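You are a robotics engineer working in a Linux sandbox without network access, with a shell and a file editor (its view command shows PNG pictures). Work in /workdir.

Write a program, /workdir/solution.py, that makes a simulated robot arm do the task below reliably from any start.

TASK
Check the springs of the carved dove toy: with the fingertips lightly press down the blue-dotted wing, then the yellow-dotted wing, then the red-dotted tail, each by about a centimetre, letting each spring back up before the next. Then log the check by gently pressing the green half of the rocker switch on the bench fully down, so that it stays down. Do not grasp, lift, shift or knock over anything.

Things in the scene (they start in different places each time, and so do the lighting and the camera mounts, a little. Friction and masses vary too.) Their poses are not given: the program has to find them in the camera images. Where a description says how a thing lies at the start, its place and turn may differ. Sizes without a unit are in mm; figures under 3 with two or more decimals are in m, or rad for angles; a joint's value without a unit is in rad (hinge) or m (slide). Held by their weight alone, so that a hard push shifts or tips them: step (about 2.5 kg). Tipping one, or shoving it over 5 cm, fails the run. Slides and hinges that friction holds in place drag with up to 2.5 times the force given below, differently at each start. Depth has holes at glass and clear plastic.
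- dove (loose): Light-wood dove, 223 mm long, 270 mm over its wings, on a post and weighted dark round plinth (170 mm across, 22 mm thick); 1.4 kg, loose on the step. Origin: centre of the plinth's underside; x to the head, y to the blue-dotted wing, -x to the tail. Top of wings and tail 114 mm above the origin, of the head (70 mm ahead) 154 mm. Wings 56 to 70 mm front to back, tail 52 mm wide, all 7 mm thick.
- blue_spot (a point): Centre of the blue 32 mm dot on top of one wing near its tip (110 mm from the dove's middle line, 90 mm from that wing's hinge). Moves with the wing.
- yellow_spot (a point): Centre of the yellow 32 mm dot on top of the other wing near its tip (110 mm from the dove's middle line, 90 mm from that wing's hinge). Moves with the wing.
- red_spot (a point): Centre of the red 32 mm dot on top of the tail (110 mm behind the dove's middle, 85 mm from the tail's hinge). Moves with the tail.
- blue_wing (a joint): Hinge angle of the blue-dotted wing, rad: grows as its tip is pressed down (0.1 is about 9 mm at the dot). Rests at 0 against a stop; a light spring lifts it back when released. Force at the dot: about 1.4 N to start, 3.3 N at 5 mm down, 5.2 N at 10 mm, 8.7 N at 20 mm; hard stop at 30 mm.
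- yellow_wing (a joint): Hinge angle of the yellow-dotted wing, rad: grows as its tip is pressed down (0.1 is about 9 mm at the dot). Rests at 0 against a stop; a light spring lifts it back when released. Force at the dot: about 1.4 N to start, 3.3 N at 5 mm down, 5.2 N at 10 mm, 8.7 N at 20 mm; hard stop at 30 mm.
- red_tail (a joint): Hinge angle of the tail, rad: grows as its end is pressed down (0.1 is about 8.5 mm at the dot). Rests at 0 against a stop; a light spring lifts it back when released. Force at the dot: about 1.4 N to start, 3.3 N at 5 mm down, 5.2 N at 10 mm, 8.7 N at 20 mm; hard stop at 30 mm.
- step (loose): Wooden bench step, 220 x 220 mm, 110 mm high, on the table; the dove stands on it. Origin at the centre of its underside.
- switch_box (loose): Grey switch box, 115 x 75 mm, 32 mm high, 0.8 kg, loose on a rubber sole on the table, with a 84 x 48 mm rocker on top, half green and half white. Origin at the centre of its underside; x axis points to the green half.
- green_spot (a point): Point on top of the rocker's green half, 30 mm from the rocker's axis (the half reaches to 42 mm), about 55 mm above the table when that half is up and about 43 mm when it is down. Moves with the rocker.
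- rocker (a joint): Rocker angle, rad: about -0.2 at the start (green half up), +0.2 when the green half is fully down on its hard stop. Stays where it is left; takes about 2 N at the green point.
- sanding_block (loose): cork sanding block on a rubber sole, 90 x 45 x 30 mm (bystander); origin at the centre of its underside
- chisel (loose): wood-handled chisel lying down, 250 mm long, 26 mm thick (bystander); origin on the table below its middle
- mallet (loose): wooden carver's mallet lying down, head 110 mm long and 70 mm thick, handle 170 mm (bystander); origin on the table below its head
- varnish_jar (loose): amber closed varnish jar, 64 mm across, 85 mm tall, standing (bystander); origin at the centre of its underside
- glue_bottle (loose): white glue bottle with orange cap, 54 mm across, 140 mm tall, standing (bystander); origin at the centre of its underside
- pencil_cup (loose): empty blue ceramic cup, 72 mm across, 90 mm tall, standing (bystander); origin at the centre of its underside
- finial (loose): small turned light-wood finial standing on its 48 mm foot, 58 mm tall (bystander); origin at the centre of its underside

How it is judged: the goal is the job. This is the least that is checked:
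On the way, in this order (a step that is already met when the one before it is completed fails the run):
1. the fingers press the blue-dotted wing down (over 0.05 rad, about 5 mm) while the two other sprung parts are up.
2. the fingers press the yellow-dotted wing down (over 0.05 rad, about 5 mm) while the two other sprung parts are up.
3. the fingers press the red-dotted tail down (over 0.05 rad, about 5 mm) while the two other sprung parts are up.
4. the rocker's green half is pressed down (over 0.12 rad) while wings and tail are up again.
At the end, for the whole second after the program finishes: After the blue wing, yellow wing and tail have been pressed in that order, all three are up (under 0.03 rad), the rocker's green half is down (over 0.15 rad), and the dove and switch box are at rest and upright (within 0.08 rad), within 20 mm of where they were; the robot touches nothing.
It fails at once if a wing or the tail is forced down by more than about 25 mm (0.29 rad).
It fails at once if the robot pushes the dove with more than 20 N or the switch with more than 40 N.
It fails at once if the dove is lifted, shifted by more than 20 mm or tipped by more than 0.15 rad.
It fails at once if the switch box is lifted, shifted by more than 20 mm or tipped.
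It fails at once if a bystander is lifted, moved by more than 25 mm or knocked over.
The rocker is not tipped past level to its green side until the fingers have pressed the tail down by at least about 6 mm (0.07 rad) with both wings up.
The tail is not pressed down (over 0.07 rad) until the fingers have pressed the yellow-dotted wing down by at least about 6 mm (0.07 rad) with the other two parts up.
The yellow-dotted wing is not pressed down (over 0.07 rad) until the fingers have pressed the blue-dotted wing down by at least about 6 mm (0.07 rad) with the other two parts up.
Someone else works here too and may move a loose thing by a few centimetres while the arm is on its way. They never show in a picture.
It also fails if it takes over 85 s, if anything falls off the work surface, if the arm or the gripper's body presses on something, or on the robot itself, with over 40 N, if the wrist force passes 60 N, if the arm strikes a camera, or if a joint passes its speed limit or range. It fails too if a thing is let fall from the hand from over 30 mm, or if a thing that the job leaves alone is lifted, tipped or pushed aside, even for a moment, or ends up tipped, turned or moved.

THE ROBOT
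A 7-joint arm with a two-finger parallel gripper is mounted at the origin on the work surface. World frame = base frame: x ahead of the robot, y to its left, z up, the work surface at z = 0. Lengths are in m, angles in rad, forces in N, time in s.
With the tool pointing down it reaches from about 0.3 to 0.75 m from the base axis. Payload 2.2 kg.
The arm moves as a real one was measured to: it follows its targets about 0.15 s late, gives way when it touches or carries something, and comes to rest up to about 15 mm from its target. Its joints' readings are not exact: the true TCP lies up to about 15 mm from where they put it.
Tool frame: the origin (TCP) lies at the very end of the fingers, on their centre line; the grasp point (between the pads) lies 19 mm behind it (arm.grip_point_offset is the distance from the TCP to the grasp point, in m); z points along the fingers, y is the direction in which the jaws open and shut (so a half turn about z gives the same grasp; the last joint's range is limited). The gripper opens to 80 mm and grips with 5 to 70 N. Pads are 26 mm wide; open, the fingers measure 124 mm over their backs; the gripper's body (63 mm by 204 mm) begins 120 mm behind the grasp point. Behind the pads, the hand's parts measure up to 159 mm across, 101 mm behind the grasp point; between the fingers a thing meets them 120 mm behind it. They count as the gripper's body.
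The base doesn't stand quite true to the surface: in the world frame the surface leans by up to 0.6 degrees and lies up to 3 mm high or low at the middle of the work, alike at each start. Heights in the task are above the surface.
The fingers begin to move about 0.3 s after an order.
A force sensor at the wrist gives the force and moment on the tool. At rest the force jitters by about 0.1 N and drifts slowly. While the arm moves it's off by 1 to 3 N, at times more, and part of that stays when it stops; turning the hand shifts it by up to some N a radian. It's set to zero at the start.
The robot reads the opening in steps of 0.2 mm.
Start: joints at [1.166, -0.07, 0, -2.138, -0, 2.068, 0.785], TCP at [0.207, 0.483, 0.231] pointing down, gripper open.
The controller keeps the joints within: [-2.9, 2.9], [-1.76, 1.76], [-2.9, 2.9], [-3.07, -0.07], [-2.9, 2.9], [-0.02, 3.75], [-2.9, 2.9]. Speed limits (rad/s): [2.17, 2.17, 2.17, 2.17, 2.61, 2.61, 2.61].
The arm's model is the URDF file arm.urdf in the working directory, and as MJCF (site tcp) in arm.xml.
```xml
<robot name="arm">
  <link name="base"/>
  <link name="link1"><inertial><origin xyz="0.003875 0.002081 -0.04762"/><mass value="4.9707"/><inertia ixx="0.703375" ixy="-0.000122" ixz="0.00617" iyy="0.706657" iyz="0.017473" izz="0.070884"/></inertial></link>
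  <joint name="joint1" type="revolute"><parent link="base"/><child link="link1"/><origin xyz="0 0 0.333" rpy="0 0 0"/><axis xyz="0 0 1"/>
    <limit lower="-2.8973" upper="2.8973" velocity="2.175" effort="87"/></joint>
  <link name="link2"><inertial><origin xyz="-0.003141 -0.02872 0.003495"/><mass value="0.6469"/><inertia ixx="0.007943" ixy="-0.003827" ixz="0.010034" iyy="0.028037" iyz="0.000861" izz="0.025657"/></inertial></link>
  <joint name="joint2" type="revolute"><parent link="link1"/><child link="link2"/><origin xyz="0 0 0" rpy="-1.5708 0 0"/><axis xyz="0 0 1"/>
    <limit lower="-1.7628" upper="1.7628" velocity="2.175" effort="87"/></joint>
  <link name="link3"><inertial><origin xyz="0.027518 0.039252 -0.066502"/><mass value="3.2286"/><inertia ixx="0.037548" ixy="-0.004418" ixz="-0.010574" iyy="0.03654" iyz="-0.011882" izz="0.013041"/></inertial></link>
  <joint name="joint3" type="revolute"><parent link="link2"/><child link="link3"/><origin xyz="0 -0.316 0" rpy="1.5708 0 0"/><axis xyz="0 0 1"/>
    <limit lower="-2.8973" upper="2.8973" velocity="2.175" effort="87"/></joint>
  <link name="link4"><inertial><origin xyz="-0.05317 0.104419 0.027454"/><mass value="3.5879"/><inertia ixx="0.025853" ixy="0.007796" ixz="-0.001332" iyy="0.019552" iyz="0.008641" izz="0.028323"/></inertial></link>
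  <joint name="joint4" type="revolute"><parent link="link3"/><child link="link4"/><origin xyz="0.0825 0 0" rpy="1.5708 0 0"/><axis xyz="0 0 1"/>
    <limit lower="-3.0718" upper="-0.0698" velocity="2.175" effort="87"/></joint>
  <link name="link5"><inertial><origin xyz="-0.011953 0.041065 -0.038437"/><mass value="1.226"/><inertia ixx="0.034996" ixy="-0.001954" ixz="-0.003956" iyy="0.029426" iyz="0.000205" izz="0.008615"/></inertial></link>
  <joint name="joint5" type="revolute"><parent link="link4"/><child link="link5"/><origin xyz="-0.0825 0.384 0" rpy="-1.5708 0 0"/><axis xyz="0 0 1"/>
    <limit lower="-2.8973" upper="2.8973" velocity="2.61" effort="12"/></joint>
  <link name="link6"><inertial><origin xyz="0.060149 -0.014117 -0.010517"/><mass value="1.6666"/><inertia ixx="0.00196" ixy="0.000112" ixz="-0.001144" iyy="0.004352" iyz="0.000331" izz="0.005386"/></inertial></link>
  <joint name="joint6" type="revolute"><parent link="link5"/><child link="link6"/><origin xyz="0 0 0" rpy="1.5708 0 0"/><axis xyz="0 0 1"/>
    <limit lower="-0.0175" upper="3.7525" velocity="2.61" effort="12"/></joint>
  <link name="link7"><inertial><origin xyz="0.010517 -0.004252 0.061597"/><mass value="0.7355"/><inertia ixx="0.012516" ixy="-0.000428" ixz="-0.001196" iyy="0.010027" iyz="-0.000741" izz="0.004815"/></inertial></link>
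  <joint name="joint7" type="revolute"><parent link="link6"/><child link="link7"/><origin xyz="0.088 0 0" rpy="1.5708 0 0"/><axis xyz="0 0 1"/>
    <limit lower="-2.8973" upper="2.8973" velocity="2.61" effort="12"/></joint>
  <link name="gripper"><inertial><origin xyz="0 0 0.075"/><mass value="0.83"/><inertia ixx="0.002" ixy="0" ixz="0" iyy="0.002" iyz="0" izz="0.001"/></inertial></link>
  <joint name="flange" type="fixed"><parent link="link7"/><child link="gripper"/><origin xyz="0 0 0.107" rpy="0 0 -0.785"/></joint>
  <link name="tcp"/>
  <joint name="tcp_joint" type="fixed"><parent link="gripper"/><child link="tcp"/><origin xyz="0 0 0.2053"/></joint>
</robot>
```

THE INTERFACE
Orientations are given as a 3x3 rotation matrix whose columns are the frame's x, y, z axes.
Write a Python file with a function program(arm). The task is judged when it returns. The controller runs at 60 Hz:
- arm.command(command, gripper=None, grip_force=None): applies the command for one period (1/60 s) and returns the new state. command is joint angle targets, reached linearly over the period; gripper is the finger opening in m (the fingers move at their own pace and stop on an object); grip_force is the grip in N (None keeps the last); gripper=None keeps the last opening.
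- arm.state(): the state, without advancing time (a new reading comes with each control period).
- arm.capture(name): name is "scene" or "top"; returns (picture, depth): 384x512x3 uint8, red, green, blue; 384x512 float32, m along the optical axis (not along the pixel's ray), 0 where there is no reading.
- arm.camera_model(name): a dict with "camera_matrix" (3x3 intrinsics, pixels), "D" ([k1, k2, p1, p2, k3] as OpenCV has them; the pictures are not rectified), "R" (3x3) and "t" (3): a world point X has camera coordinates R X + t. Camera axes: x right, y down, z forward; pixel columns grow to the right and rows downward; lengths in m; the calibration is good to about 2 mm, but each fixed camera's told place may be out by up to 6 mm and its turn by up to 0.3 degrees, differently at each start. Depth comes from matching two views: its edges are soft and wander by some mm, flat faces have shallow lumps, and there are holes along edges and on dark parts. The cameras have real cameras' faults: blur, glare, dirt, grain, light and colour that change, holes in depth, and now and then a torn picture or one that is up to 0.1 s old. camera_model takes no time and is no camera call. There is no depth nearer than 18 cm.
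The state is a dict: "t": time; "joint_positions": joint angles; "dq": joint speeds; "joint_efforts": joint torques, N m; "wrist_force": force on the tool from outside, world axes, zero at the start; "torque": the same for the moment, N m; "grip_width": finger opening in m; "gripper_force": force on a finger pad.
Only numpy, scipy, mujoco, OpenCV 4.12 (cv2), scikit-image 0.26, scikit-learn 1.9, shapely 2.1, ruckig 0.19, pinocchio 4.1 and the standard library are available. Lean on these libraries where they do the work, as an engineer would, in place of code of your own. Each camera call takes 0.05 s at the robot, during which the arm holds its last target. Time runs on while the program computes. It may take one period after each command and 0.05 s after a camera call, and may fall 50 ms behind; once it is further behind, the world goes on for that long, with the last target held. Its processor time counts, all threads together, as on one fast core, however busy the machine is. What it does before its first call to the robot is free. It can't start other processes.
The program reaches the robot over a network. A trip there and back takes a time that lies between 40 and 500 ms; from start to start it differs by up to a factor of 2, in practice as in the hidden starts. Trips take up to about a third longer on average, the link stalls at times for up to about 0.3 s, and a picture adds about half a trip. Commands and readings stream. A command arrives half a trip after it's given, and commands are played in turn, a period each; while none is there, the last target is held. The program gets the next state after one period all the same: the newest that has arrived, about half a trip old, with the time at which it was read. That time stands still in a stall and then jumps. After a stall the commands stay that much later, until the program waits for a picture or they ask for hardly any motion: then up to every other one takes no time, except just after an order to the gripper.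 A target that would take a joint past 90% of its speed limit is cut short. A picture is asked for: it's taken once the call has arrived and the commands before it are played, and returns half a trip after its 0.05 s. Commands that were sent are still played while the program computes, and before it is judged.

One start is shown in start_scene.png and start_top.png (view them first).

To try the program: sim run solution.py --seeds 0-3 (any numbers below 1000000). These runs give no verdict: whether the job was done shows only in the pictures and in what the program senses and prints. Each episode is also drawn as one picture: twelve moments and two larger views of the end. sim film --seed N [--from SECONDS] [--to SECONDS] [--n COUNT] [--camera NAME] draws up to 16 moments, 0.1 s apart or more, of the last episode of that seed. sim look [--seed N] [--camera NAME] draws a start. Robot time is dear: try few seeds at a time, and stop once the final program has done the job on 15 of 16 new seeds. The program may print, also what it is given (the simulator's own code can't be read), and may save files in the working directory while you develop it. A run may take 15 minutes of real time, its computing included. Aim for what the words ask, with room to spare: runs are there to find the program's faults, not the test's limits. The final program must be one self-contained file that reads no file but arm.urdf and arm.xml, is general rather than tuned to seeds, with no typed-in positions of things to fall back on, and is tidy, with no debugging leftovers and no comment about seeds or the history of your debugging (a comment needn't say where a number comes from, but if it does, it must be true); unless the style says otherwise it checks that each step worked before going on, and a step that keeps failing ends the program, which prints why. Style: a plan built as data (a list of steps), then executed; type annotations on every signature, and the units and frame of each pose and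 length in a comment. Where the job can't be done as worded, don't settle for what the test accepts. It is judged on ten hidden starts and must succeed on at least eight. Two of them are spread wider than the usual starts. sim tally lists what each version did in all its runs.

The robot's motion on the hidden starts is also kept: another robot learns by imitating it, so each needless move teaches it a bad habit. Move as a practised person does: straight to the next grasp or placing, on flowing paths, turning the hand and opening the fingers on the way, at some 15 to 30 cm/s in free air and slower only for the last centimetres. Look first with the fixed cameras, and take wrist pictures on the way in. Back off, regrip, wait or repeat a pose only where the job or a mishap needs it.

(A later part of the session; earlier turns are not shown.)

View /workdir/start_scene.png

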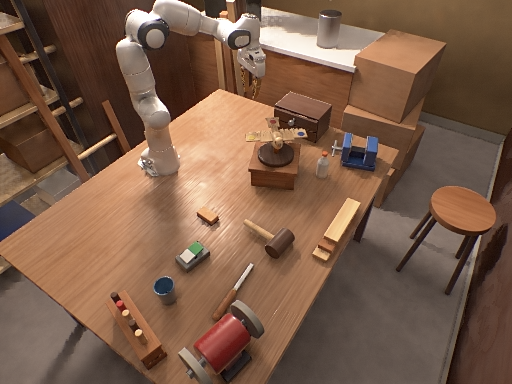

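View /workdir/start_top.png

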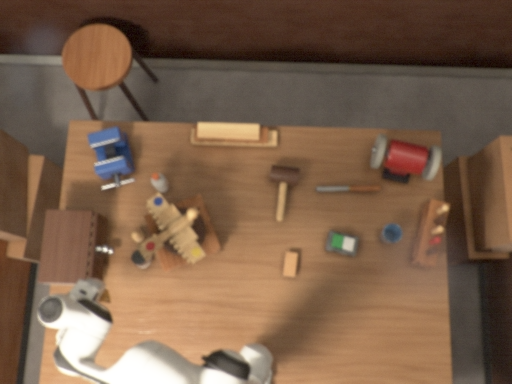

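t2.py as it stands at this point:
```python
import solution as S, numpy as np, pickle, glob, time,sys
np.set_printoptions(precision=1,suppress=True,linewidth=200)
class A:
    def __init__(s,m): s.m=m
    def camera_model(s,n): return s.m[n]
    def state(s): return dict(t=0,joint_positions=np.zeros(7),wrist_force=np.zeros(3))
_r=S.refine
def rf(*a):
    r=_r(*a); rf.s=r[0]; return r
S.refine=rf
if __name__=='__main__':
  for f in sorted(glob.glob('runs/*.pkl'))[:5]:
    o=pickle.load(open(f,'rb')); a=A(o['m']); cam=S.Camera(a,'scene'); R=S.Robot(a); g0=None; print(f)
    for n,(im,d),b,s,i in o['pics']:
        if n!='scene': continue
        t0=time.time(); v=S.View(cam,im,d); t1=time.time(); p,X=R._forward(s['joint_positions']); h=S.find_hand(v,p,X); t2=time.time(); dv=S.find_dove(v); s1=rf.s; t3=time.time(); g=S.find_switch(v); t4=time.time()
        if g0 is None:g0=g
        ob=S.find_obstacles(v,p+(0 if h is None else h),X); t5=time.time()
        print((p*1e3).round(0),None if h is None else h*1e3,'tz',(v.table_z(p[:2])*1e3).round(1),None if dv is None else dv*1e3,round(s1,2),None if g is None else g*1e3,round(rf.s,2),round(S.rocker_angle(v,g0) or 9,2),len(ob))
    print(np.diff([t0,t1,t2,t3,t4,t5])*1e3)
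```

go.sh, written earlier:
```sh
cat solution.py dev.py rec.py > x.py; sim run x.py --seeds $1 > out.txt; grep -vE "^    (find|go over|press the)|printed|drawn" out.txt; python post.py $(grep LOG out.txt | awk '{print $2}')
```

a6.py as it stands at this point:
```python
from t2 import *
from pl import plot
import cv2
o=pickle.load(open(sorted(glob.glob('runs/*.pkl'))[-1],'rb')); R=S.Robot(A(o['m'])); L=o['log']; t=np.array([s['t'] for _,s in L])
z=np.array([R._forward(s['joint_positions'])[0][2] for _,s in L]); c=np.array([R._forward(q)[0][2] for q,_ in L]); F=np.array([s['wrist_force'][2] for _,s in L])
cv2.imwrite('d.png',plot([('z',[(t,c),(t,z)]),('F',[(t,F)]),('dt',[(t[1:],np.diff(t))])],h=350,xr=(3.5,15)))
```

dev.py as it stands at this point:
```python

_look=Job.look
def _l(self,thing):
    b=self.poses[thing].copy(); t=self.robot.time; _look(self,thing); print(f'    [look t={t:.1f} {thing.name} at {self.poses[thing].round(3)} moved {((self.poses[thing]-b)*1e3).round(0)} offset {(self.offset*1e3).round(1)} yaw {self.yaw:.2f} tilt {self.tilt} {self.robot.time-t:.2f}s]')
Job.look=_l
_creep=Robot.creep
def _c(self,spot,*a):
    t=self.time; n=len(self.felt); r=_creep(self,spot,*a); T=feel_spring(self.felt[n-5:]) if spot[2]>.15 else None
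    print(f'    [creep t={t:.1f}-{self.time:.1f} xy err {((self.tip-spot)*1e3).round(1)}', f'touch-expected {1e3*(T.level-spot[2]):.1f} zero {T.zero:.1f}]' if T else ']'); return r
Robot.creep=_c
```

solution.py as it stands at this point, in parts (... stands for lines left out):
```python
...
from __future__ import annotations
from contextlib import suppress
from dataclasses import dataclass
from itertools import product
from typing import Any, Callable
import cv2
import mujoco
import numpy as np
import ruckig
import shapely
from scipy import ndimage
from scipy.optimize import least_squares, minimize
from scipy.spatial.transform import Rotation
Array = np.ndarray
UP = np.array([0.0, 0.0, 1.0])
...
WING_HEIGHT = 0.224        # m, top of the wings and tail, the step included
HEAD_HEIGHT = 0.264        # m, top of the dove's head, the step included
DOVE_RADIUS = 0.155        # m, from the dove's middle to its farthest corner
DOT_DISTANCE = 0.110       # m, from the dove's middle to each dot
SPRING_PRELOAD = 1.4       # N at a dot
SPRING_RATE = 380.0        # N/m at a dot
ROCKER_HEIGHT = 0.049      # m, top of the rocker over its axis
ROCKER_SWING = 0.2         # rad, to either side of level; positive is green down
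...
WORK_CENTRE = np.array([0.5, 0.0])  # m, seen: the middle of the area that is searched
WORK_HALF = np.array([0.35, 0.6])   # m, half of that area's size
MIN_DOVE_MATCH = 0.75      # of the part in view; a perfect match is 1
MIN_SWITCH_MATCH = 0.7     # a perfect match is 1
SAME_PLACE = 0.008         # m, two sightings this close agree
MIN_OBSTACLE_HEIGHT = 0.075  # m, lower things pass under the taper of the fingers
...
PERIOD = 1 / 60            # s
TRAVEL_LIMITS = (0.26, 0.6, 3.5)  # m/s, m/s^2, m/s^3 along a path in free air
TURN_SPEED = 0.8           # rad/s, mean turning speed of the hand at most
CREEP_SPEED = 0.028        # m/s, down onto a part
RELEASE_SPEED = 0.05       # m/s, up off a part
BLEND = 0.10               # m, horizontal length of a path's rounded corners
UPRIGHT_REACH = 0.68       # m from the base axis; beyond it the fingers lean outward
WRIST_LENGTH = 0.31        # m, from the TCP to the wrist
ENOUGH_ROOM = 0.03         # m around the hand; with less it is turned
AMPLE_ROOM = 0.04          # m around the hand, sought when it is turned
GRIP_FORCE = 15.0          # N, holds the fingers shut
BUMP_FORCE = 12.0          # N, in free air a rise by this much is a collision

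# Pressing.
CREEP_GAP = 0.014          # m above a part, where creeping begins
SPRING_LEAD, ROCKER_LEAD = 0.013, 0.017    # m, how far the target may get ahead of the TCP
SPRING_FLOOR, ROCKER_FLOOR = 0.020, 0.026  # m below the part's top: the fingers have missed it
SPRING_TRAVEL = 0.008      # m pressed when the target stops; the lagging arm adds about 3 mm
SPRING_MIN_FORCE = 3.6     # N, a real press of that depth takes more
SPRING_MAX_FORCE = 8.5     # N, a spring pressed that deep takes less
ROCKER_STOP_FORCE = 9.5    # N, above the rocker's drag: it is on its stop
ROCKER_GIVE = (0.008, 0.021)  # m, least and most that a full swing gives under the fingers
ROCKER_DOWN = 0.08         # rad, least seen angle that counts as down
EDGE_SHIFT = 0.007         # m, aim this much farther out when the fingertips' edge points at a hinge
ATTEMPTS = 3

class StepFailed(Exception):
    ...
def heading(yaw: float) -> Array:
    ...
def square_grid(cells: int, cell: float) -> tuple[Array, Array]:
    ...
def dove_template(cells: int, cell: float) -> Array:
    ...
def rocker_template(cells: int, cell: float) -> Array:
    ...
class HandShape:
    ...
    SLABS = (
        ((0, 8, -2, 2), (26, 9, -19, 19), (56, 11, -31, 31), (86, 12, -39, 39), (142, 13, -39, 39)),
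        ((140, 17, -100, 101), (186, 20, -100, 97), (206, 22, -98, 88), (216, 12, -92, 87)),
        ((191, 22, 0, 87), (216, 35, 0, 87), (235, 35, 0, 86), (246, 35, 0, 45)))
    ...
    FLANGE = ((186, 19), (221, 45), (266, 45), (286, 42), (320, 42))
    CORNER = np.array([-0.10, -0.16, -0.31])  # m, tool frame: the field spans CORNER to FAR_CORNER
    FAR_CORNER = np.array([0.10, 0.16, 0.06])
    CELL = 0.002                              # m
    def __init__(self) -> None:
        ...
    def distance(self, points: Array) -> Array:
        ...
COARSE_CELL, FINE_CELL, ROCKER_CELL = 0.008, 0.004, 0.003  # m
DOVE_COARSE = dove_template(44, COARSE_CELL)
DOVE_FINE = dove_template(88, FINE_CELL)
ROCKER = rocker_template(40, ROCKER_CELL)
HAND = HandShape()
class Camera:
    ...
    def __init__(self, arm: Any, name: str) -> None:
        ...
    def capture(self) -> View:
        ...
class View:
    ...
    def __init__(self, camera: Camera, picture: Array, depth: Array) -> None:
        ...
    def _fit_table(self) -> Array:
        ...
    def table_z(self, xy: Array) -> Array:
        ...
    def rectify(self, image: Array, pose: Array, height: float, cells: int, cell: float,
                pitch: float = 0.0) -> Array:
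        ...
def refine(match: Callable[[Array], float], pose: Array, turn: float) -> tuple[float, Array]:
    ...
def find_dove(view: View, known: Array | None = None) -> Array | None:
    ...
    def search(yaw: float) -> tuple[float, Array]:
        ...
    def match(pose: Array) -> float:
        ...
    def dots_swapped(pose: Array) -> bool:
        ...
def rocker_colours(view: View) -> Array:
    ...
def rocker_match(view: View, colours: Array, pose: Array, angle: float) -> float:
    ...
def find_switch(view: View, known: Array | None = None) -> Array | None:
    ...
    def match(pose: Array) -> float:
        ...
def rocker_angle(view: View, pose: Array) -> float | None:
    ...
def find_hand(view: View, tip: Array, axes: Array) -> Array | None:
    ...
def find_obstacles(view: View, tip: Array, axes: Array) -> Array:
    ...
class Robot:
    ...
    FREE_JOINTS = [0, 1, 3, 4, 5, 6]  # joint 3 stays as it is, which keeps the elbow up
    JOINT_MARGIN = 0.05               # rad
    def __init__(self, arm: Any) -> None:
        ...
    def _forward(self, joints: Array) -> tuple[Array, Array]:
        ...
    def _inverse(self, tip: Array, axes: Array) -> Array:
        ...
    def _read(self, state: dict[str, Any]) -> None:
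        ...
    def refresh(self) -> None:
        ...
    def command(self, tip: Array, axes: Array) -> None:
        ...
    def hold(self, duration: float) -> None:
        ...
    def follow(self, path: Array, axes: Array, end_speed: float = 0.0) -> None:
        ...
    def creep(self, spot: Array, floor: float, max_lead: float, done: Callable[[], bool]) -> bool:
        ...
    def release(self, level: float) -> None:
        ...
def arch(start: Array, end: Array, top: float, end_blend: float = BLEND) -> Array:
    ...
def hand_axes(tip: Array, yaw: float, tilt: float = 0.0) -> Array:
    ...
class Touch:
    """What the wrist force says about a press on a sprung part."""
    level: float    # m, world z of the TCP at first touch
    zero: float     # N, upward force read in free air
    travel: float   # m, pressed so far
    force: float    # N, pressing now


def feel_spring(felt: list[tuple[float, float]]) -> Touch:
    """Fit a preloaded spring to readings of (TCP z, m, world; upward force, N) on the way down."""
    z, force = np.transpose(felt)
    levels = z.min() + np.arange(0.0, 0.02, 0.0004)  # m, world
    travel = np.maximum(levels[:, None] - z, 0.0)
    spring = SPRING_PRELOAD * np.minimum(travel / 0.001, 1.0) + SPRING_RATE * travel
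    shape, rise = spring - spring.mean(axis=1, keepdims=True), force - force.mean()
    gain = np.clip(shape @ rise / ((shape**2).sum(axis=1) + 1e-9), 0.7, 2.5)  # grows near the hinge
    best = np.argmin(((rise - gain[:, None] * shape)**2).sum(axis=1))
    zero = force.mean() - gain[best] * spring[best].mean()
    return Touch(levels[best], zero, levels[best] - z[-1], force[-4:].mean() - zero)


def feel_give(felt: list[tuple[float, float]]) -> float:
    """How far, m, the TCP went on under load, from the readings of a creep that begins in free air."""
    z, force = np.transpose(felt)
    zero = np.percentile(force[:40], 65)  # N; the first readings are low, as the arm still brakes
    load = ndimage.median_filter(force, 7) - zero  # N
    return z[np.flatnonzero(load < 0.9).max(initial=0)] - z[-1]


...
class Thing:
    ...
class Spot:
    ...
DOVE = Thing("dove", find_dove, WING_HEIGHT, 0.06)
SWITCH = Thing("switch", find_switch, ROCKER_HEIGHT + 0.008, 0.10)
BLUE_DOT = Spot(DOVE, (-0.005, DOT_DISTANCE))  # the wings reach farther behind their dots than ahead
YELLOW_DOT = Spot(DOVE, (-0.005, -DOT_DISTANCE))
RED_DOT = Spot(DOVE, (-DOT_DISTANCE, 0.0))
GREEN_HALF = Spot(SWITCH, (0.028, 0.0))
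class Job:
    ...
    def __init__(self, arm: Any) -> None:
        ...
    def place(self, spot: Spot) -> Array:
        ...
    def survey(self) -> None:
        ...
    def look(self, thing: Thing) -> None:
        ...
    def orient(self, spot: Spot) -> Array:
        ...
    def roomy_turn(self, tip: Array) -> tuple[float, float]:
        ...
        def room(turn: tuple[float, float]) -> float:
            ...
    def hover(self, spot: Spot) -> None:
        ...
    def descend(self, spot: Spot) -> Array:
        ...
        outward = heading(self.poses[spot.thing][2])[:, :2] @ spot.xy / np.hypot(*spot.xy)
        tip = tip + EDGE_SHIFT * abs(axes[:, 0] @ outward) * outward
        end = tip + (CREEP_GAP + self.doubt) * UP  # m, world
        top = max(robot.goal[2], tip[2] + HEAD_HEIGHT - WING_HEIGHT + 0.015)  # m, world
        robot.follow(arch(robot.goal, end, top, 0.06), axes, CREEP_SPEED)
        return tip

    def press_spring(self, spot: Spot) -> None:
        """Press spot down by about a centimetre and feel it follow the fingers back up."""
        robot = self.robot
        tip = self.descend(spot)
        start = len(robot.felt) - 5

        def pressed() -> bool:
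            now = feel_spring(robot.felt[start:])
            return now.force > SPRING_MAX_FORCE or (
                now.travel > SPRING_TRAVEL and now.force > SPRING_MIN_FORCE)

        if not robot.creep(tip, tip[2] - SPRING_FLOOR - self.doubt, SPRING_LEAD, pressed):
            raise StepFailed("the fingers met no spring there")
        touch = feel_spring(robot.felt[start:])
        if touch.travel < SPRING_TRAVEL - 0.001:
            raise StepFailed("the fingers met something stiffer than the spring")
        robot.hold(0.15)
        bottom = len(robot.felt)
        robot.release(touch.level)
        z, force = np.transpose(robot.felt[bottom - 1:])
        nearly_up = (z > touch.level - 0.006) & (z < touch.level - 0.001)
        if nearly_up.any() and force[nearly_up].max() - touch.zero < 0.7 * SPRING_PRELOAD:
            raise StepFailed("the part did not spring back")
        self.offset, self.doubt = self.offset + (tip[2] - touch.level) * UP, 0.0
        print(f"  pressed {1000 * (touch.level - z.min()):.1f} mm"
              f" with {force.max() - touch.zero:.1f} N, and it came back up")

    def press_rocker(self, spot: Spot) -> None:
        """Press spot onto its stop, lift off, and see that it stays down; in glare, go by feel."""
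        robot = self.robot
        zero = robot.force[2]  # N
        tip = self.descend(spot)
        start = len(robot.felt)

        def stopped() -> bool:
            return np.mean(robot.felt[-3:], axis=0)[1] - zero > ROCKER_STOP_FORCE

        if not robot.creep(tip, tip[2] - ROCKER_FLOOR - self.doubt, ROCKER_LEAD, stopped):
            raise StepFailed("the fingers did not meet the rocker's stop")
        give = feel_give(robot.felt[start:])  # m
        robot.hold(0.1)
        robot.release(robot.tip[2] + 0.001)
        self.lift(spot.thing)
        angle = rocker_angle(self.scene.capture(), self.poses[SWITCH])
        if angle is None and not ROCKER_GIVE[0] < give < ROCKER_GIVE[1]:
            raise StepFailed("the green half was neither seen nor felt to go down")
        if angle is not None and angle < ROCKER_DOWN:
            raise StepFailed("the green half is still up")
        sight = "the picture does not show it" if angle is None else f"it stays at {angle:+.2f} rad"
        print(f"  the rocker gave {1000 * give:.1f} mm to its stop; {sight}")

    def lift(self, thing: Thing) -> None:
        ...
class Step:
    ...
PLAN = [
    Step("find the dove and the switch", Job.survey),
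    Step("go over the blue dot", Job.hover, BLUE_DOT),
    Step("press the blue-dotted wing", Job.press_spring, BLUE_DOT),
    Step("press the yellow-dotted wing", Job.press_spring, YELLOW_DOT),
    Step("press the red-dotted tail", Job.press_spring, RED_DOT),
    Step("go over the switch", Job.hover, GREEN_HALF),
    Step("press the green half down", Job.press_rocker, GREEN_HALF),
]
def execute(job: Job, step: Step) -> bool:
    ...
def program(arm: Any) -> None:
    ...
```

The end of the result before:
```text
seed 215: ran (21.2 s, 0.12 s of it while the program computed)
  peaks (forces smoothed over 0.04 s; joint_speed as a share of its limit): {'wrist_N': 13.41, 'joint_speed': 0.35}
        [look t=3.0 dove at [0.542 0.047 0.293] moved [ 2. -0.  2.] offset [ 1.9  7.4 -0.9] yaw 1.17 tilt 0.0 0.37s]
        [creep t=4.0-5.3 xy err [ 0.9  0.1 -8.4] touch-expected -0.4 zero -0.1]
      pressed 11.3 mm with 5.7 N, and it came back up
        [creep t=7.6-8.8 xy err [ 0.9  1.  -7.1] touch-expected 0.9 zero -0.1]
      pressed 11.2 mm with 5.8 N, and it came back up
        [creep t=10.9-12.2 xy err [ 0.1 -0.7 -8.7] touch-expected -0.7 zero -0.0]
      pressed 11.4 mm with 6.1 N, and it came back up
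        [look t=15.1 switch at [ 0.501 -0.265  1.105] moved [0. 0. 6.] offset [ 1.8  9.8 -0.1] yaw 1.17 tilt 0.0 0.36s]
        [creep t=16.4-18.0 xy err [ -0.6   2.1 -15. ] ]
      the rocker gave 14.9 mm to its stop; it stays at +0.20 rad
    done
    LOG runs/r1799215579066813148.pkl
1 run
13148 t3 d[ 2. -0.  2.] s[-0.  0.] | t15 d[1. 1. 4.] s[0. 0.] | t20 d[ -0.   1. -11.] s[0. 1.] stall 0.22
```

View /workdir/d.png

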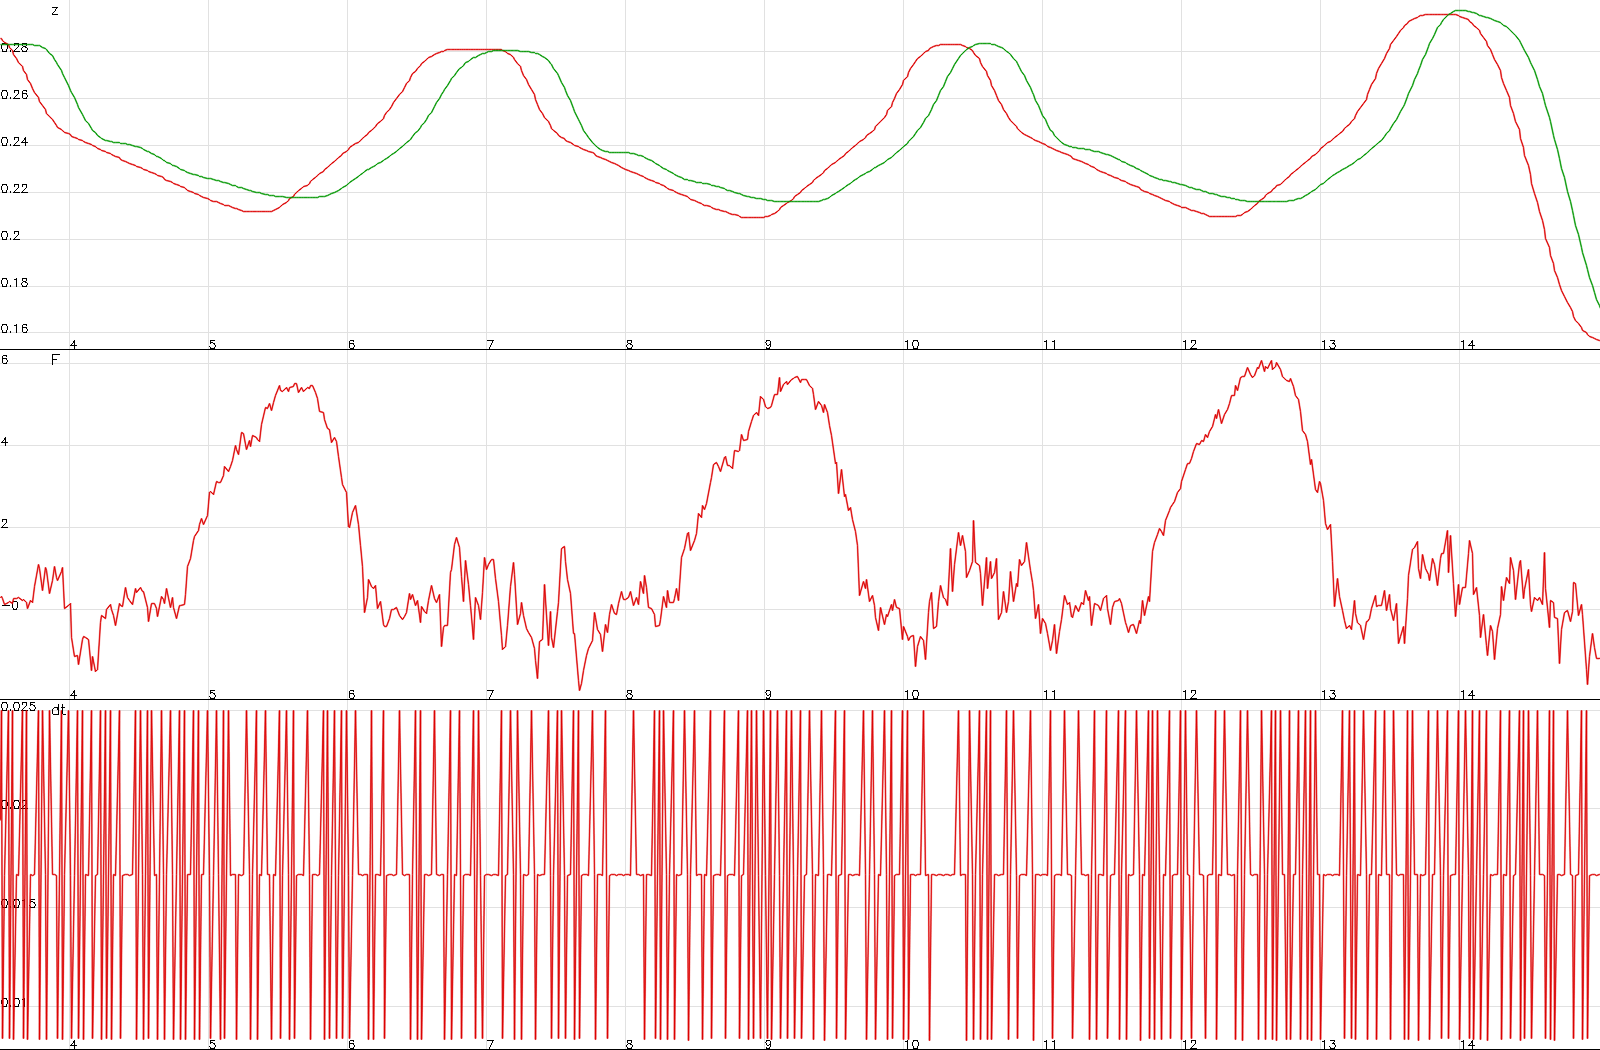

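```bash
cd /workdir; cp solution.py old_solution.py; python - <<'E'
s=open('solution.py').read()
def rep(a,b):
    global s
    assert s.count(a)==1,a
    s=s.replace(a,b)
i=s.index("def feel_spring("); j=s.index("def feel_give(")
s=s[:i]+'''def feel_spring(felt: list[tuple[float, float]], ceiling: float) -> Touch:
    """Fit a preloaded spring to readings of (TCP z, m, world; upward force, N) on the way down.

    Readings above z = ceiling (m, world) count as free air, whatever force they show.
    """
    z, force = np.transpose(felt)
    levels = z.min() + np.arange(0.0, 0.02, 0.0004)  # m, world
    levels = levels[(levels < ceiling) & ((z > levels[:, None]).sum(axis=1) >= FREE_READINGS)]
    if len(levels) == 0:
        return Touch(z[-1], float(np.median(force)), 0.0, 0.0)
    travel = np.maximum(levels[:, None] - z, 0.0)  # m
    spring = SPRING_PRELOAD * np.minimum(travel / 0.001, 1.0) + SPRING_RATE * travel  # N
    shape, rise = spring - spring.mean(axis=1, keepdims=True), force - force.mean()
    gain = np.clip(shape @ rise / ((shape**2).sum(axis=1) + 1e-9), 0.7, 2.5)  # grows near the hinge
    level = levels[np.argmin(((rise - gain[:, None] * shape)**2).sum(axis=1))]
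    zero = np.median(force[z > level])
    return Touch(level, zero, level - z[-1], force[-4:].mean() - zero)


'''+s[j:]
i=s.index("    def press_spring("); j=s.index("    def press_rocker(")
s=s[:i]+'''    def press_spring(self, spot: Spot) -> None:
        """Press spot down by about a centimetre and feel it follow the fingers back up."""
        robot = self.robot
        tip = self.descend(spot)  # m, world
        start = len(robot.felt) - FREE_READINGS
        ceiling = tip[2] + SPRING_CEILING + self.doubt  # m, world

        def pressed() -> bool:
            now = feel_spring(robot.felt[start:], ceiling)
            return now.force > SPRING_MAX_FORCE or (
                now.travel > SPRING_TRAVEL and now.force > SPRING_MIN_FORCE)

        if not robot.creep(tip, tip[2] - SPRING_FLOOR - self.doubt, SPRING_LEAD, pressed):
            raise StepFailed("the fingers met no spring there")
        touch = feel_spring(robot.felt[start:], ceiling)
        if touch.travel < SPRING_TRAVEL - 0.001:
            raise StepFailed("the fingers met something stiffer than the spring")
        bottom = len(robot.felt) - 1
        robot.hold(0.15)
        robot.release(touch.level)
        z, force = np.transpose(robot.felt[bottom:])
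        depth, load = touch.level - z, force - touch.zero  # m, N
        held = np.median(load[depth > depth.max() - 0.001])  # N, with the arm nearly still
        if held < SPRING_MIN_FORCE:
            raise StepFailed("the part was not pressed far enough")
        nearly_up = (depth > 0.001) & (depth < 0.006)
        if nearly_up.any() and load[nearly_up].max() < 0.7 * SPRING_PRELOAD:
            raise StepFailed("the part did not spring back")
        self.offset, self.doubt = self.offset + (tip[2] - touch.level) * UP, 0.0
        print(f"  pressed {1000 * depth.max():.1f} mm with {held:.1f} N")

'''+s[j:]
rep("SPRING_TRAVEL = 0.008 ","SPRING_CEILING = 0.009     # m above the part's top: no touch is believed higher up\nFREE_READINGS = 10         # at least this many in free air give the force's zero\nSPRING_TRAVEL = 0.008 ")
rep("        tip = self.descend(spot)\n        start = len(robot.felt)\n","        tip = self.descend(spot)  # m, world\n        start = len(robot.felt)\n")
open('solution.py','w').write(s)
E
sed -i 's/feel_spring(self.felt\[n-5:\])/feel_spring(self.felt[n-10:],spot[2]+.009)/' dev.py
cat > t7.py <<'E'
from t2 import *
import old_solution as O
from scipy.signal import lfilter
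rng=np.random.default_rng(0); C=[]
fs=sorted(glob.glob('runs/*.pkl'))
for f in fs[5:17]+fs[19:]:
    o=pickle.load(open(f,'rb')); R=S.Robot(A(o['m'])); L=o['log']; t=np.array([s['t'] for _,s in L]); k=np.r_[True,np.diff(t)>0]
    z=np.array([R._forward(s['joint_positions'])[0][2] for _,s in L]); c=np.array([R._forward(q)[0][2] for q,_ in L]); F=np.array([s['wrist_force'][2] for _,s in L])
    v=-np.diff(c,prepend=c[0])*60; i=0
    while i<len(L)-1:
        i+=1
        if .22<c[i]<.255 and 0<v[i]<.0285 and v[i-1]>=.0285:
            j=i
            while v[j]>1e-3: j+=1
            a=np.flatnonzero(k[:i])[-10:]; ix=np.r_[a,np.arange(i,j+20)[k[i:j+20]]]; 
            lv=S.feel_spring(list(zip(z[ix],F[ix]))[:-18],1).level; C.append((z[ix],F[ix],lv)); i=j
print(len(C),'creeps')
for amp in(0,1,2):
    res={'old':[],'new':[]}
    for z,F,lv in C:
        for rep in range(12 if amp else 1):
            sp=abs(np.gradient(z))*60; n=lfilter([.66],[1,-.75],rng.normal(size=len(z)))*amp*np.clip(sp/.12,.2,1)*.8+rng.normal()*amp
            felt=list(zip(z,F+n)); ce=lv+.009+rng.uniform(-.007,.007)*(amp>0)
            for name in res:
                for m in range(10,len(z)+1):
                    T=O.feel_spring(felt[5:m]) if name=='old' else S.feel_spring(felt[:m],ce)
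                    if T.force>8.5 or(T.travel>.008 and T.force>3.6): break
                res[name].append((lv-z[m-1])*1e3)
    for name,r in res.items(): r=np.array(r); print('extra noise',amp,name,'depth at trigger min/1%/50%/max',np.percentile(r,[0,1,50,100]),'false',(r<3).sum(),'of',len(r))
E
python t7.py
```

```text
45 creeps
extra noise 0 old depth at trigger min/1%/50%/max [7.3 7.4 7.8 8.4] false 0 of 45
extra noise 0 new depth at trigger min/1%/50%/max [7.6 7.6 7.9 9. ] false 0 of 45
extra noise 1 old depth at trigger min/1%/50%/max [-43.7 -34.2   7.9   9.5] false 18 of 540
extra noise 1 new depth at trigger min/1%/50%/max [1.9 7.2 7.9 9.7] false 2 of 540
extra noise 2 old depth at trigger min/1%/50%/max [-43.7 -33.6   7.8  10.1] false 59 of 540
extra noise 2 new depth at trigger min/1%/50%/max [ 1.6  3.7  8.  10.1] false 4 of 540
```

```bash
cd /workdir; python - <<'E'
s=open('solution.py').read()
def rep(a,b):
    global s
    assert s.count(a)==1,a
    s=s.replace(a,b)
rep("zero = np.median(force[z > level])","zero = np.median(force[z > level][-2 * FREE_READINGS:])  # N; earlier, the arm still brakes")
rep("if held < SPRING_MIN_FORCE:","if held < SPRING_HELD_FORCE:")
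rep("SPRING_MIN_FORCE = 3.6     # N, a real press of that depth takes more\n","SPRING_MIN_FORCE = 3.8     # N, the target goes on until the spring pushes back this hard\nSPRING_HELD_FORCE = 4.3    # N at the bottom, else the press was too shallow\n")
open('solution.py','w').write(s)
E
sed -i 's/T.force>3.6): break/T.force>(3.6 if name=="old" else 3.8)): break/; s/range(12 if/range(30 if/' t7.py; python t7.py | grep new; bash go.sh 215
```

```text
extra noise 0 new depth at trigger min/1%/50%/max [ 7.6  7.6  7.9 10. ] false 0 of 45
extra noise 1 new depth at trigger min/1%/50%/max [ 5.4  7.4  8.  10.4] false 0 of 1350
extra noise 2 new depth at trigger min/1%/50%/max [ 1.1  2.3  8.1 12.3] false 18 of 1350
seed 215: ran (21.2 s, 0.12 s of it while the program computed)
  peaks (forces smoothed over 0.04 s; joint_speed as a share of its limit): {'wrist_N': 13.41, 'joint_speed': 0.36}
        [look t=3.0 dove at [0.542 0.047 0.293] moved [ 2. -0.  2.] offset [ 1.9  7.4 -0.9] yaw 1.17 tilt 0.0 0.37s]
        [creep t=4.0-5.3 xy err [ 0.9  0.1 -8.4] touch-expected -0.4 zero 0.1]
      pressed 11.3 mm with 5.2 N
        [creep t=7.6-8.8 xy err [ 0.9  1.  -7.3] touch-expected 0.7 zero 0.2]
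      pressed 11.1 mm with 5.4 N
        [creep t=10.9-12.2 xy err [ 0.1 -0.7 -8.6] touch-expected -0.6 zero -0.0]
      pressed 11.4 mm with 5.8 N
        [look t=15.1 switch at [ 0.5   -0.265  1.107] moved [-0.  0.  8.] offset [ 1.7  9.7 -0.1] yaw 1.17 tilt 0.0 0.36s]
        [creep t=16.4-18.0 xy err [ -0.6   2.1 -15. ] ]
      the rocker gave 15.0 mm to its stop; it stays at +0.20 rad
    done
    LOG runs/r1799215689229420233.pkl
1 run
20233 t3 d[ 2. -0.  2.] s[-0.  0.] | t15 d[1. 1. 3.] s[-0.  0.] | t20 d[ -0.   1. -12.] s[0. 1.] stall 0.22
```

```bash
cd /workdir; sim run solution.py --seeds 300-307 | tee f1.txt | grep -vE "^    (find|go over|press the)|printed|drawn"
```

```text
seed 300: ran (20.9 s, 0.06 s of it while the program computed)
  peaks (forces smoothed over 0.04 s; joint_speed as a share of its limit): {'wrist_N': 12.4, 'joint_speed': 0.41}
      pressed 13.0 mm with 5.1 N
      pressed 11.0 mm with 5.5 N
      pressed 11.3 mm with 5.2 N
      the rocker gave 11.3 mm to its stop; it stays at +0.24 rad
    done
seed 301: ran (22.12 s, 0.07 s of it while the program computed)
  peaks (forces smoothed over 0.04 s; joint_speed as a share of its limit): {'wrist_N': 13.16, 'joint_speed': 0.44}
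      pressed 10.9 mm with 5.3 N
      pressed 11.6 mm with 4.9 N
      pressed 10.7 mm with 5.1 N
      the rocker gave 14.7 mm to its stop; it stays at +0.18 rad
    done
seed 302: ran (22.1 s, 0.07 s of it while the program computed)
  peaks (forces smoothed over 0.04 s; joint_speed as a share of its limit): {'wrist_N': 12.98, 'joint_speed': 0.46}
      pressed 11.0 mm with 5.7 N
      pressed 13.9 mm with 5.0 N
      pressed 10.9 mm with 5.4 N
      the rocker gave 14.7 mm to its stop; it stays at +0.16 rad
    done
seed 303: ran (21.33 s, 0.07 s of it while the program computed)
  peaks (forces smoothed over 0.04 s; joint_speed as a share of its limit): {'wrist_N': 13.84, 'joint_speed': 0.46}
      pressed 11.6 mm with 5.3 N
      pressed 11.8 mm with 5.0 N
      pressed 11.1 mm with 5.7 N
      the rocker gave 13.7 mm to its stop; it stays at +0.18 rad
    done
seed 304: ran (24.19 s, 0.07 s of it while the program computed)
  peaks (forces smoothed over 0.04 s; joint_speed as a share of its limit): {'wrist_N': 13.4, 'joint_speed': 0.28}
      pressed 12.2 mm with 5.3 N
      pressed 11.5 mm with 5.5 N
      pressed 11.9 mm with 5.7 N
      the rocker gave 14.6 mm to its stop; it stays at +0.20 rad
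    done
seed 305: ran (21.53 s, 0.06 s of it while the program computed)
  peaks (forces smoothed over 0.04 s; joint_speed as a share of its limit): {'wrist_N': 12.82, 'joint_speed': 0.31}
      pressed 11.7 mm with 5.3 N
      pressed 11.0 mm with 5.5 N
      pressed 11.4 mm with 5.5 N
      the rocker gave 13.4 mm to its stop; it stays at +0.20 rad
    done
seed 306: ran (22.91 s, 0.07 s of it while the program computed)
  peaks (forces smoothed over 0.04 s; joint_speed as a share of its limit): {'wrist_N': 13.22, 'joint_speed': 0.26}
      pressed 11.6 mm with 5.1 N
      pressed 10.8 mm with 5.5 N
      pressed 10.9 mm with 5.2 N
      the rocker gave 11.4 mm to its stop; it stays at +0.26 rad
    done
seed 307: ran (22.93 s, 0.07 s of it while the program computed)
  peaks (forces smoothed over 0.04 s; joint_speed as a share of its limit): {'wrist_N': 13.94, 'joint_speed': 0.3}
      pressed 12.1 mm with 5.3 N
      pressed 11.0 mm with 5.9 N
      pressed 11.2 mm with 5.8 N
      the rocker gave 14.1 mm to its stop; it stays at +0.18 rad
    done
8 run
```

```bash
cd /workdir; sim run solution.py --seeds 308-315 | tee f2.txt | grep -vE "^    (find|go over|press the)|printed|drawn"; sim tally | tail -2; python - <<'E'
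import cv2,glob,numpy as np,ast
ims=[]
for s in range(300,316):
    im=cv2.imread(sorted(glob.glob(f'pics/film_*_{s}.png'))[-1]); c=im[675+110:675+350,600+150:600+400].copy()
    c=cv2.resize(c,None,fx=1.9,fy=1.9,interpolation=cv2.INTER_CUBIC); cv2.putText(c,str(s),(5,20),0,.7,(0,255,255),2); ims.append(c)
cv2.imwrite('d.png',np.vstack([np.hstack(ims[i:i+4]) for i in range(0,16,4)]))
src=open('solution.py').read(); T=ast.parse(src)
print('unannotated',[f.name for f in ast.walk(T) if isinstance(f,ast.FunctionDef) and (f.returns is None or any(a.annotation is None and a.arg!='self' for a in f.args.args))])
import re; print('unused',[n for n in set(re.findall(r'\b[A-Z][A-Z_]{3,}\b',src)) if len(re.findall(rf'\b{n}\b',src))<2], len(src.splitlines()))
E
```

View /workdir/d.png

```text
seed 308: ran (21.94 s, 0.06 s of it while the program computed)
  peaks (forces smoothed over 0.04 s; joint_speed as a share of its limit): {'wrist_N': 11.55, 'joint_speed': 0.48}
      pressed 12.0 mm with 5.1 N
      pressed 11.3 mm with 5.8 N
      pressed 11.2 mm with 5.2 N
      the rocker gave 12.0 mm to its stop; it stays at +0.20 rad
    done
seed 309: ran (22.21 s, 0.07 s of it while the program computed)
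  peaks (forces smoothed over 0.04 s; joint_speed as a share of its limit): {'wrist_N': 13.18, 'joint_speed': 0.44}
      pressed 10.8 mm with 5.6 N
      pressed 12.6 mm with 5.2 N
      pressed 10.9 mm with 5.6 N
      the rocker gave 15.9 mm to its stop; it stays at +0.20 rad
    done
seed 310: ran (21.5 s, 0.06 s of it while the program computed)
  peaks (forces smoothed over 0.04 s; joint_speed as a share of its limit): {'wrist_N': 13.35, 'joint_speed': 0.46}
      pressed 12.8 mm with 5.0 N
      pressed 11.4 mm with 5.3 N
      pressed 11.5 mm with 4.9 N
      the rocker gave 14.8 mm to its stop; it stays at +0.20 rad
    done
seed 311: ran (22.12 s, 0.07 s of it while the program computed)
  peaks (forces smoothed over 0.04 s; joint_speed as a share of its limit): {'wrist_N': 12.52, 'joint_speed': 0.39}
      pressed 12.8 mm with 5.2 N
      pressed 11.6 mm with 5.7 N
      pressed 10.3 mm with 6.5 N
      the rocker gave 12.9 mm to its stop; it stays at +0.20 rad
    done
seed 312: ran (21.28 s, 0.05 s of it while the program computed)
  peaks (forces smoothed over 0.04 s; joint_speed as a share of its limit): {'wrist_N': 12.6, 'joint_speed': 0.42}
      pressed 12.0 mm with 5.3 N
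      pressed 11.2 mm with 5.5 N
      pressed 12.4 mm with 5.2 N
      the rocker gave 15.2 mm to its stop; it stays at +0.22 rad
    done
seed 313: ran (21.98 s, 0.06 s of it while the program computed)
  peaks (forces smoothed over 0.04 s; joint_speed as a share of its limit): {'wrist_N': 13.12, 'joint_speed': 0.42}
      pressed 13.2 mm with 5.0 N
      pressed 11.0 mm with 5.4 N
      pressed 11.7 mm with 5.4 N
      the rocker gave 13.1 mm to its stop; it stays at +0.22 rad
    done
seed 314: ran (22.27 s, 0.07 s of it while the program computed)
  peaks (forces smoothed over 0.04 s; joint_speed as a share of its limit): {'wrist_N': 12.03, 'joint_speed': 0.28}
      pressed 11.1 mm with 5.7 N
      pressed 11.5 mm with 5.2 N
      pressed 11.9 mm with 5.4 N
      the rocker gave 13.7 mm to its stop; it stays at +0.22 rad
    done
seed 315: ran (21.38 s, 0.06 s of it while the program computed)
  peaks (forces smoothed over 0.04 s; joint_speed as a share of its limit): {'wrist_N': 12.41, 'joint_speed': 0.44}
      pressed 12.4 mm with 4.9 N
      pressed 10.7 mm with 5.9 N
      pressed 10.7 mm with 6.3 N
      the rocker gave 14.4 mm to its stop; it stays at +0.22 rad
    done
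8 run
version 13, x.py: 1 runs, on seeds 215; peak wrist force 13 N, highest fall 0 mm, largest shift of a thing to be left alone 0 mm
version 14, solution.py as it stands: 16 runs, on seeds 300-315; peak wrist force 14 N, highest fall 0 mm, largest shift of a thing to be left alone 0 mm
unannotated []
unused ['TM_CCORR', 'INTER_LINEAR'] 766
```

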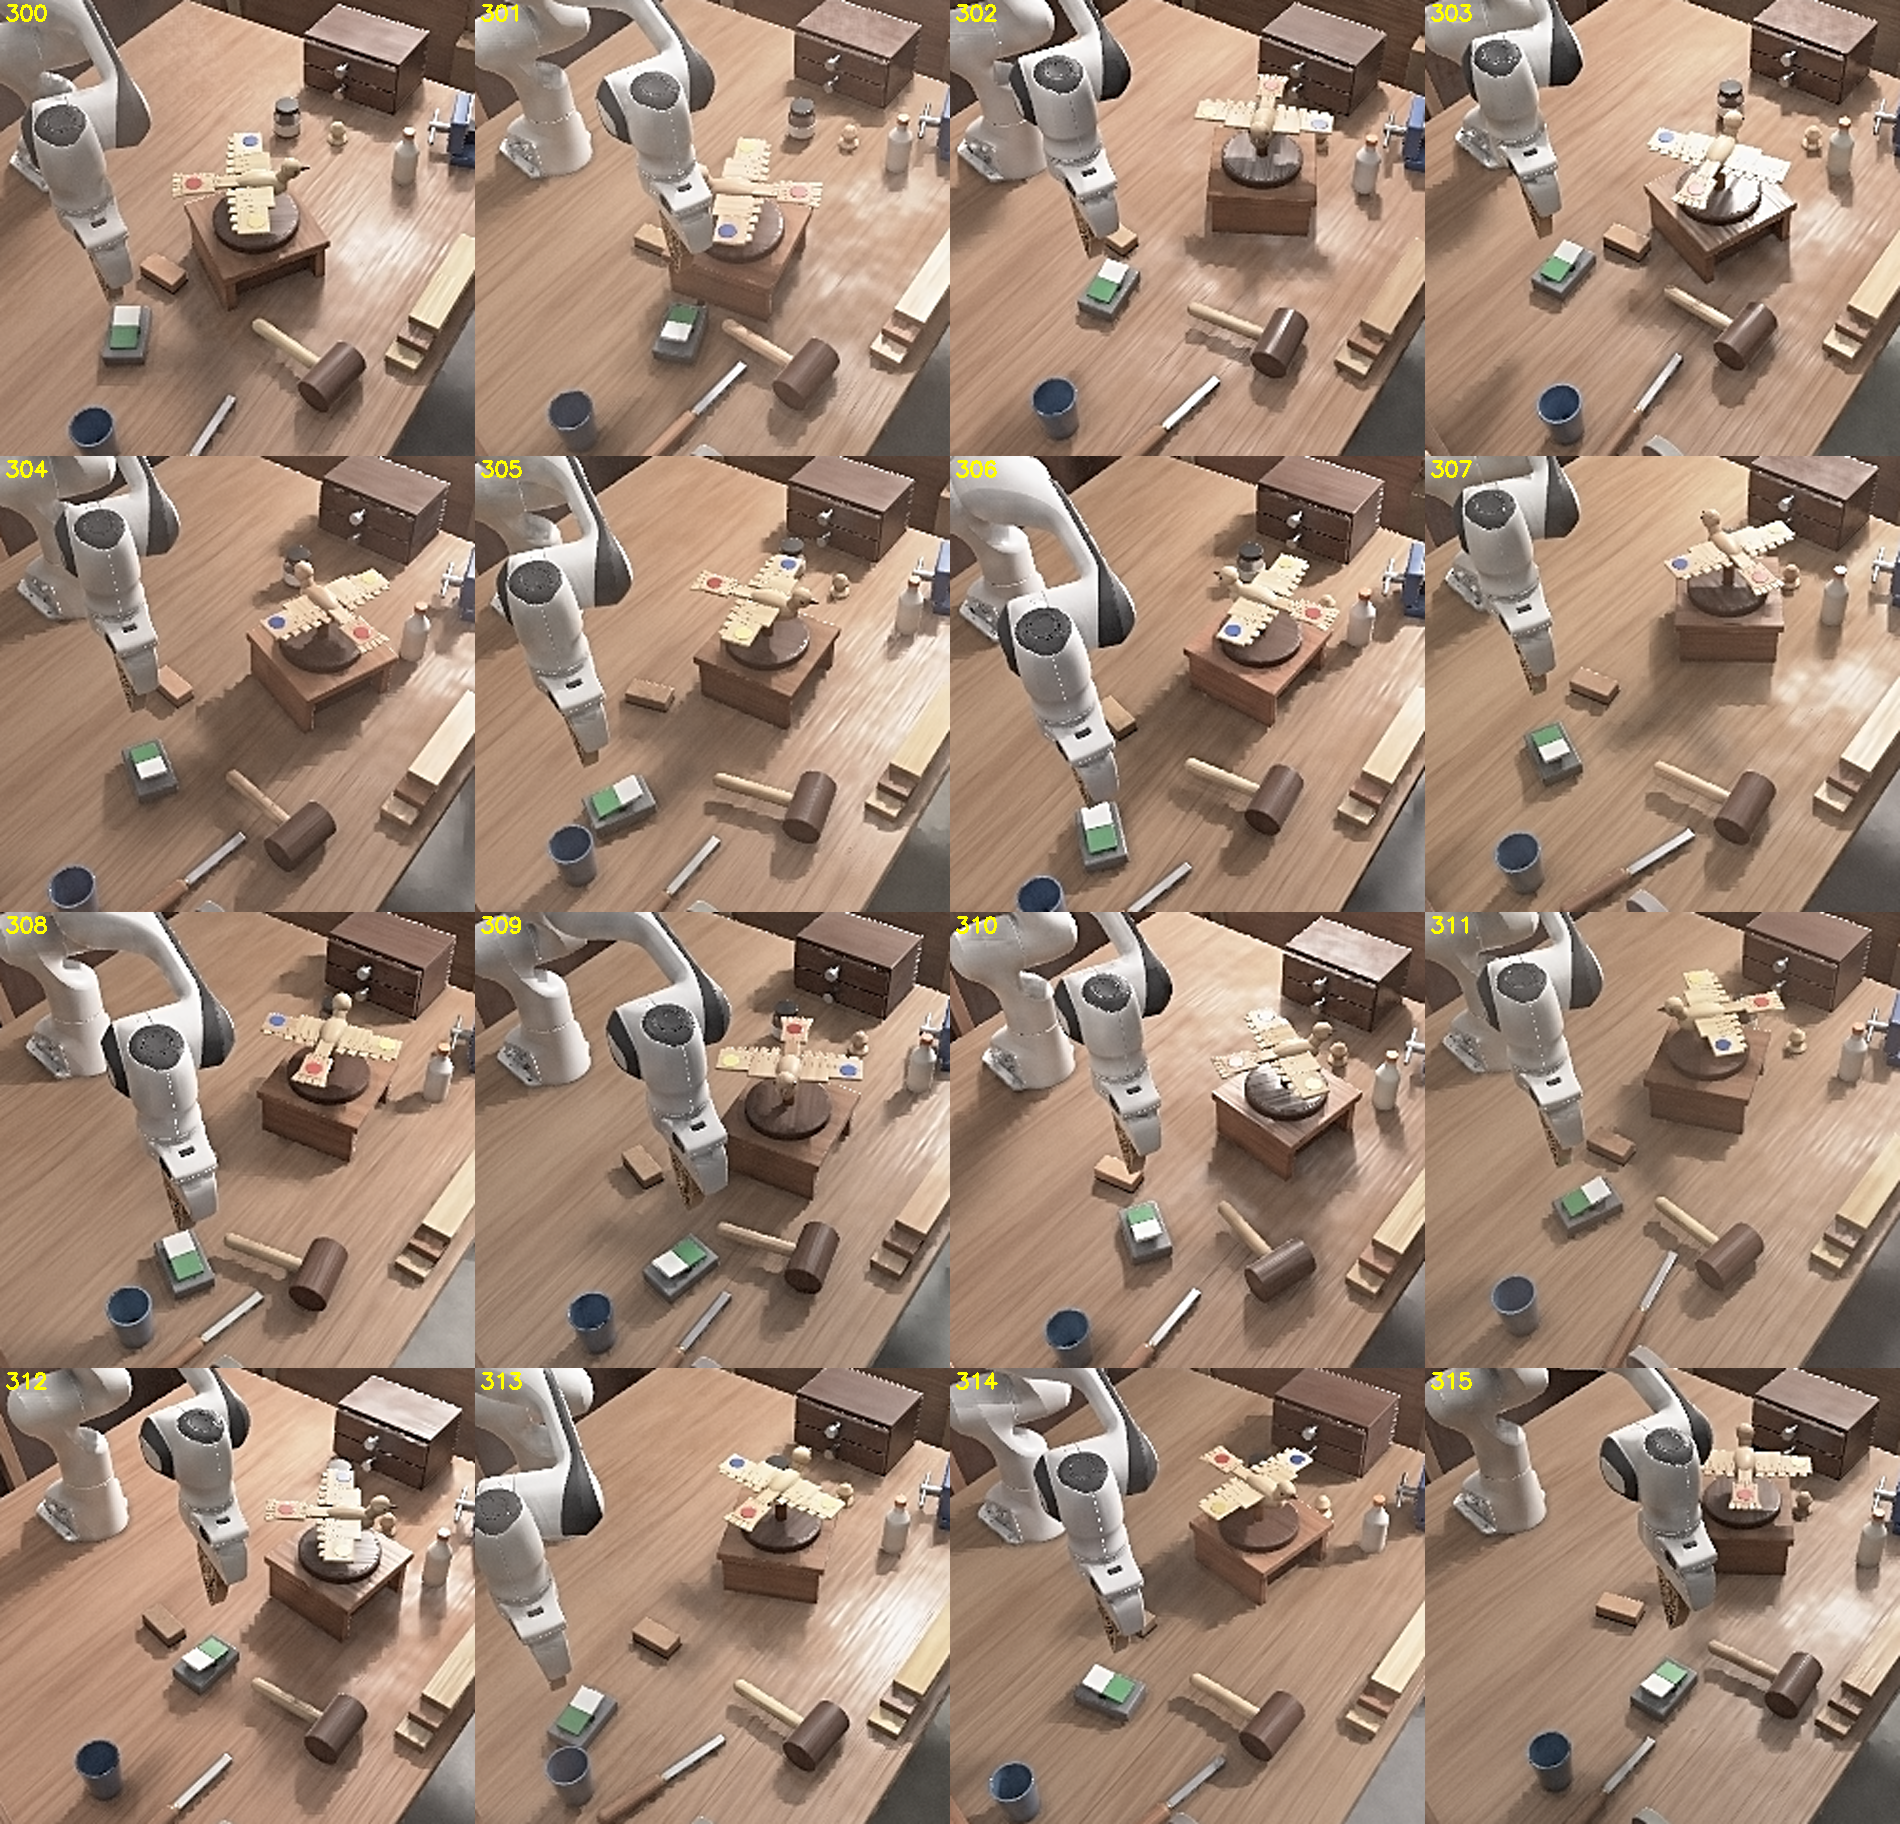

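```bash
cd /workdir; rm -rf a[1-6].py t[1-7].py e[12].py inj?.py x.py dev.py rec.py kin.py perc.py pl.py post.py diff.py dv.py rv.py tmpl.py view.py grab.py go.sh old_solution.py hand.pkl out.txt f[12].txt d.png d2.png all_*.png data runs __pycache__; ls; sim tally | tail -1
```

```text
arm.urdf
arm.xml
pics
solution.py
start_scene.png
start_top.png
version 14, solution.py as it stands: 16 runs, on seeds 300-315; peak wrist force 14 N, highest fall 0 mm, largest shift of a thing to be left alone 0 mm
```

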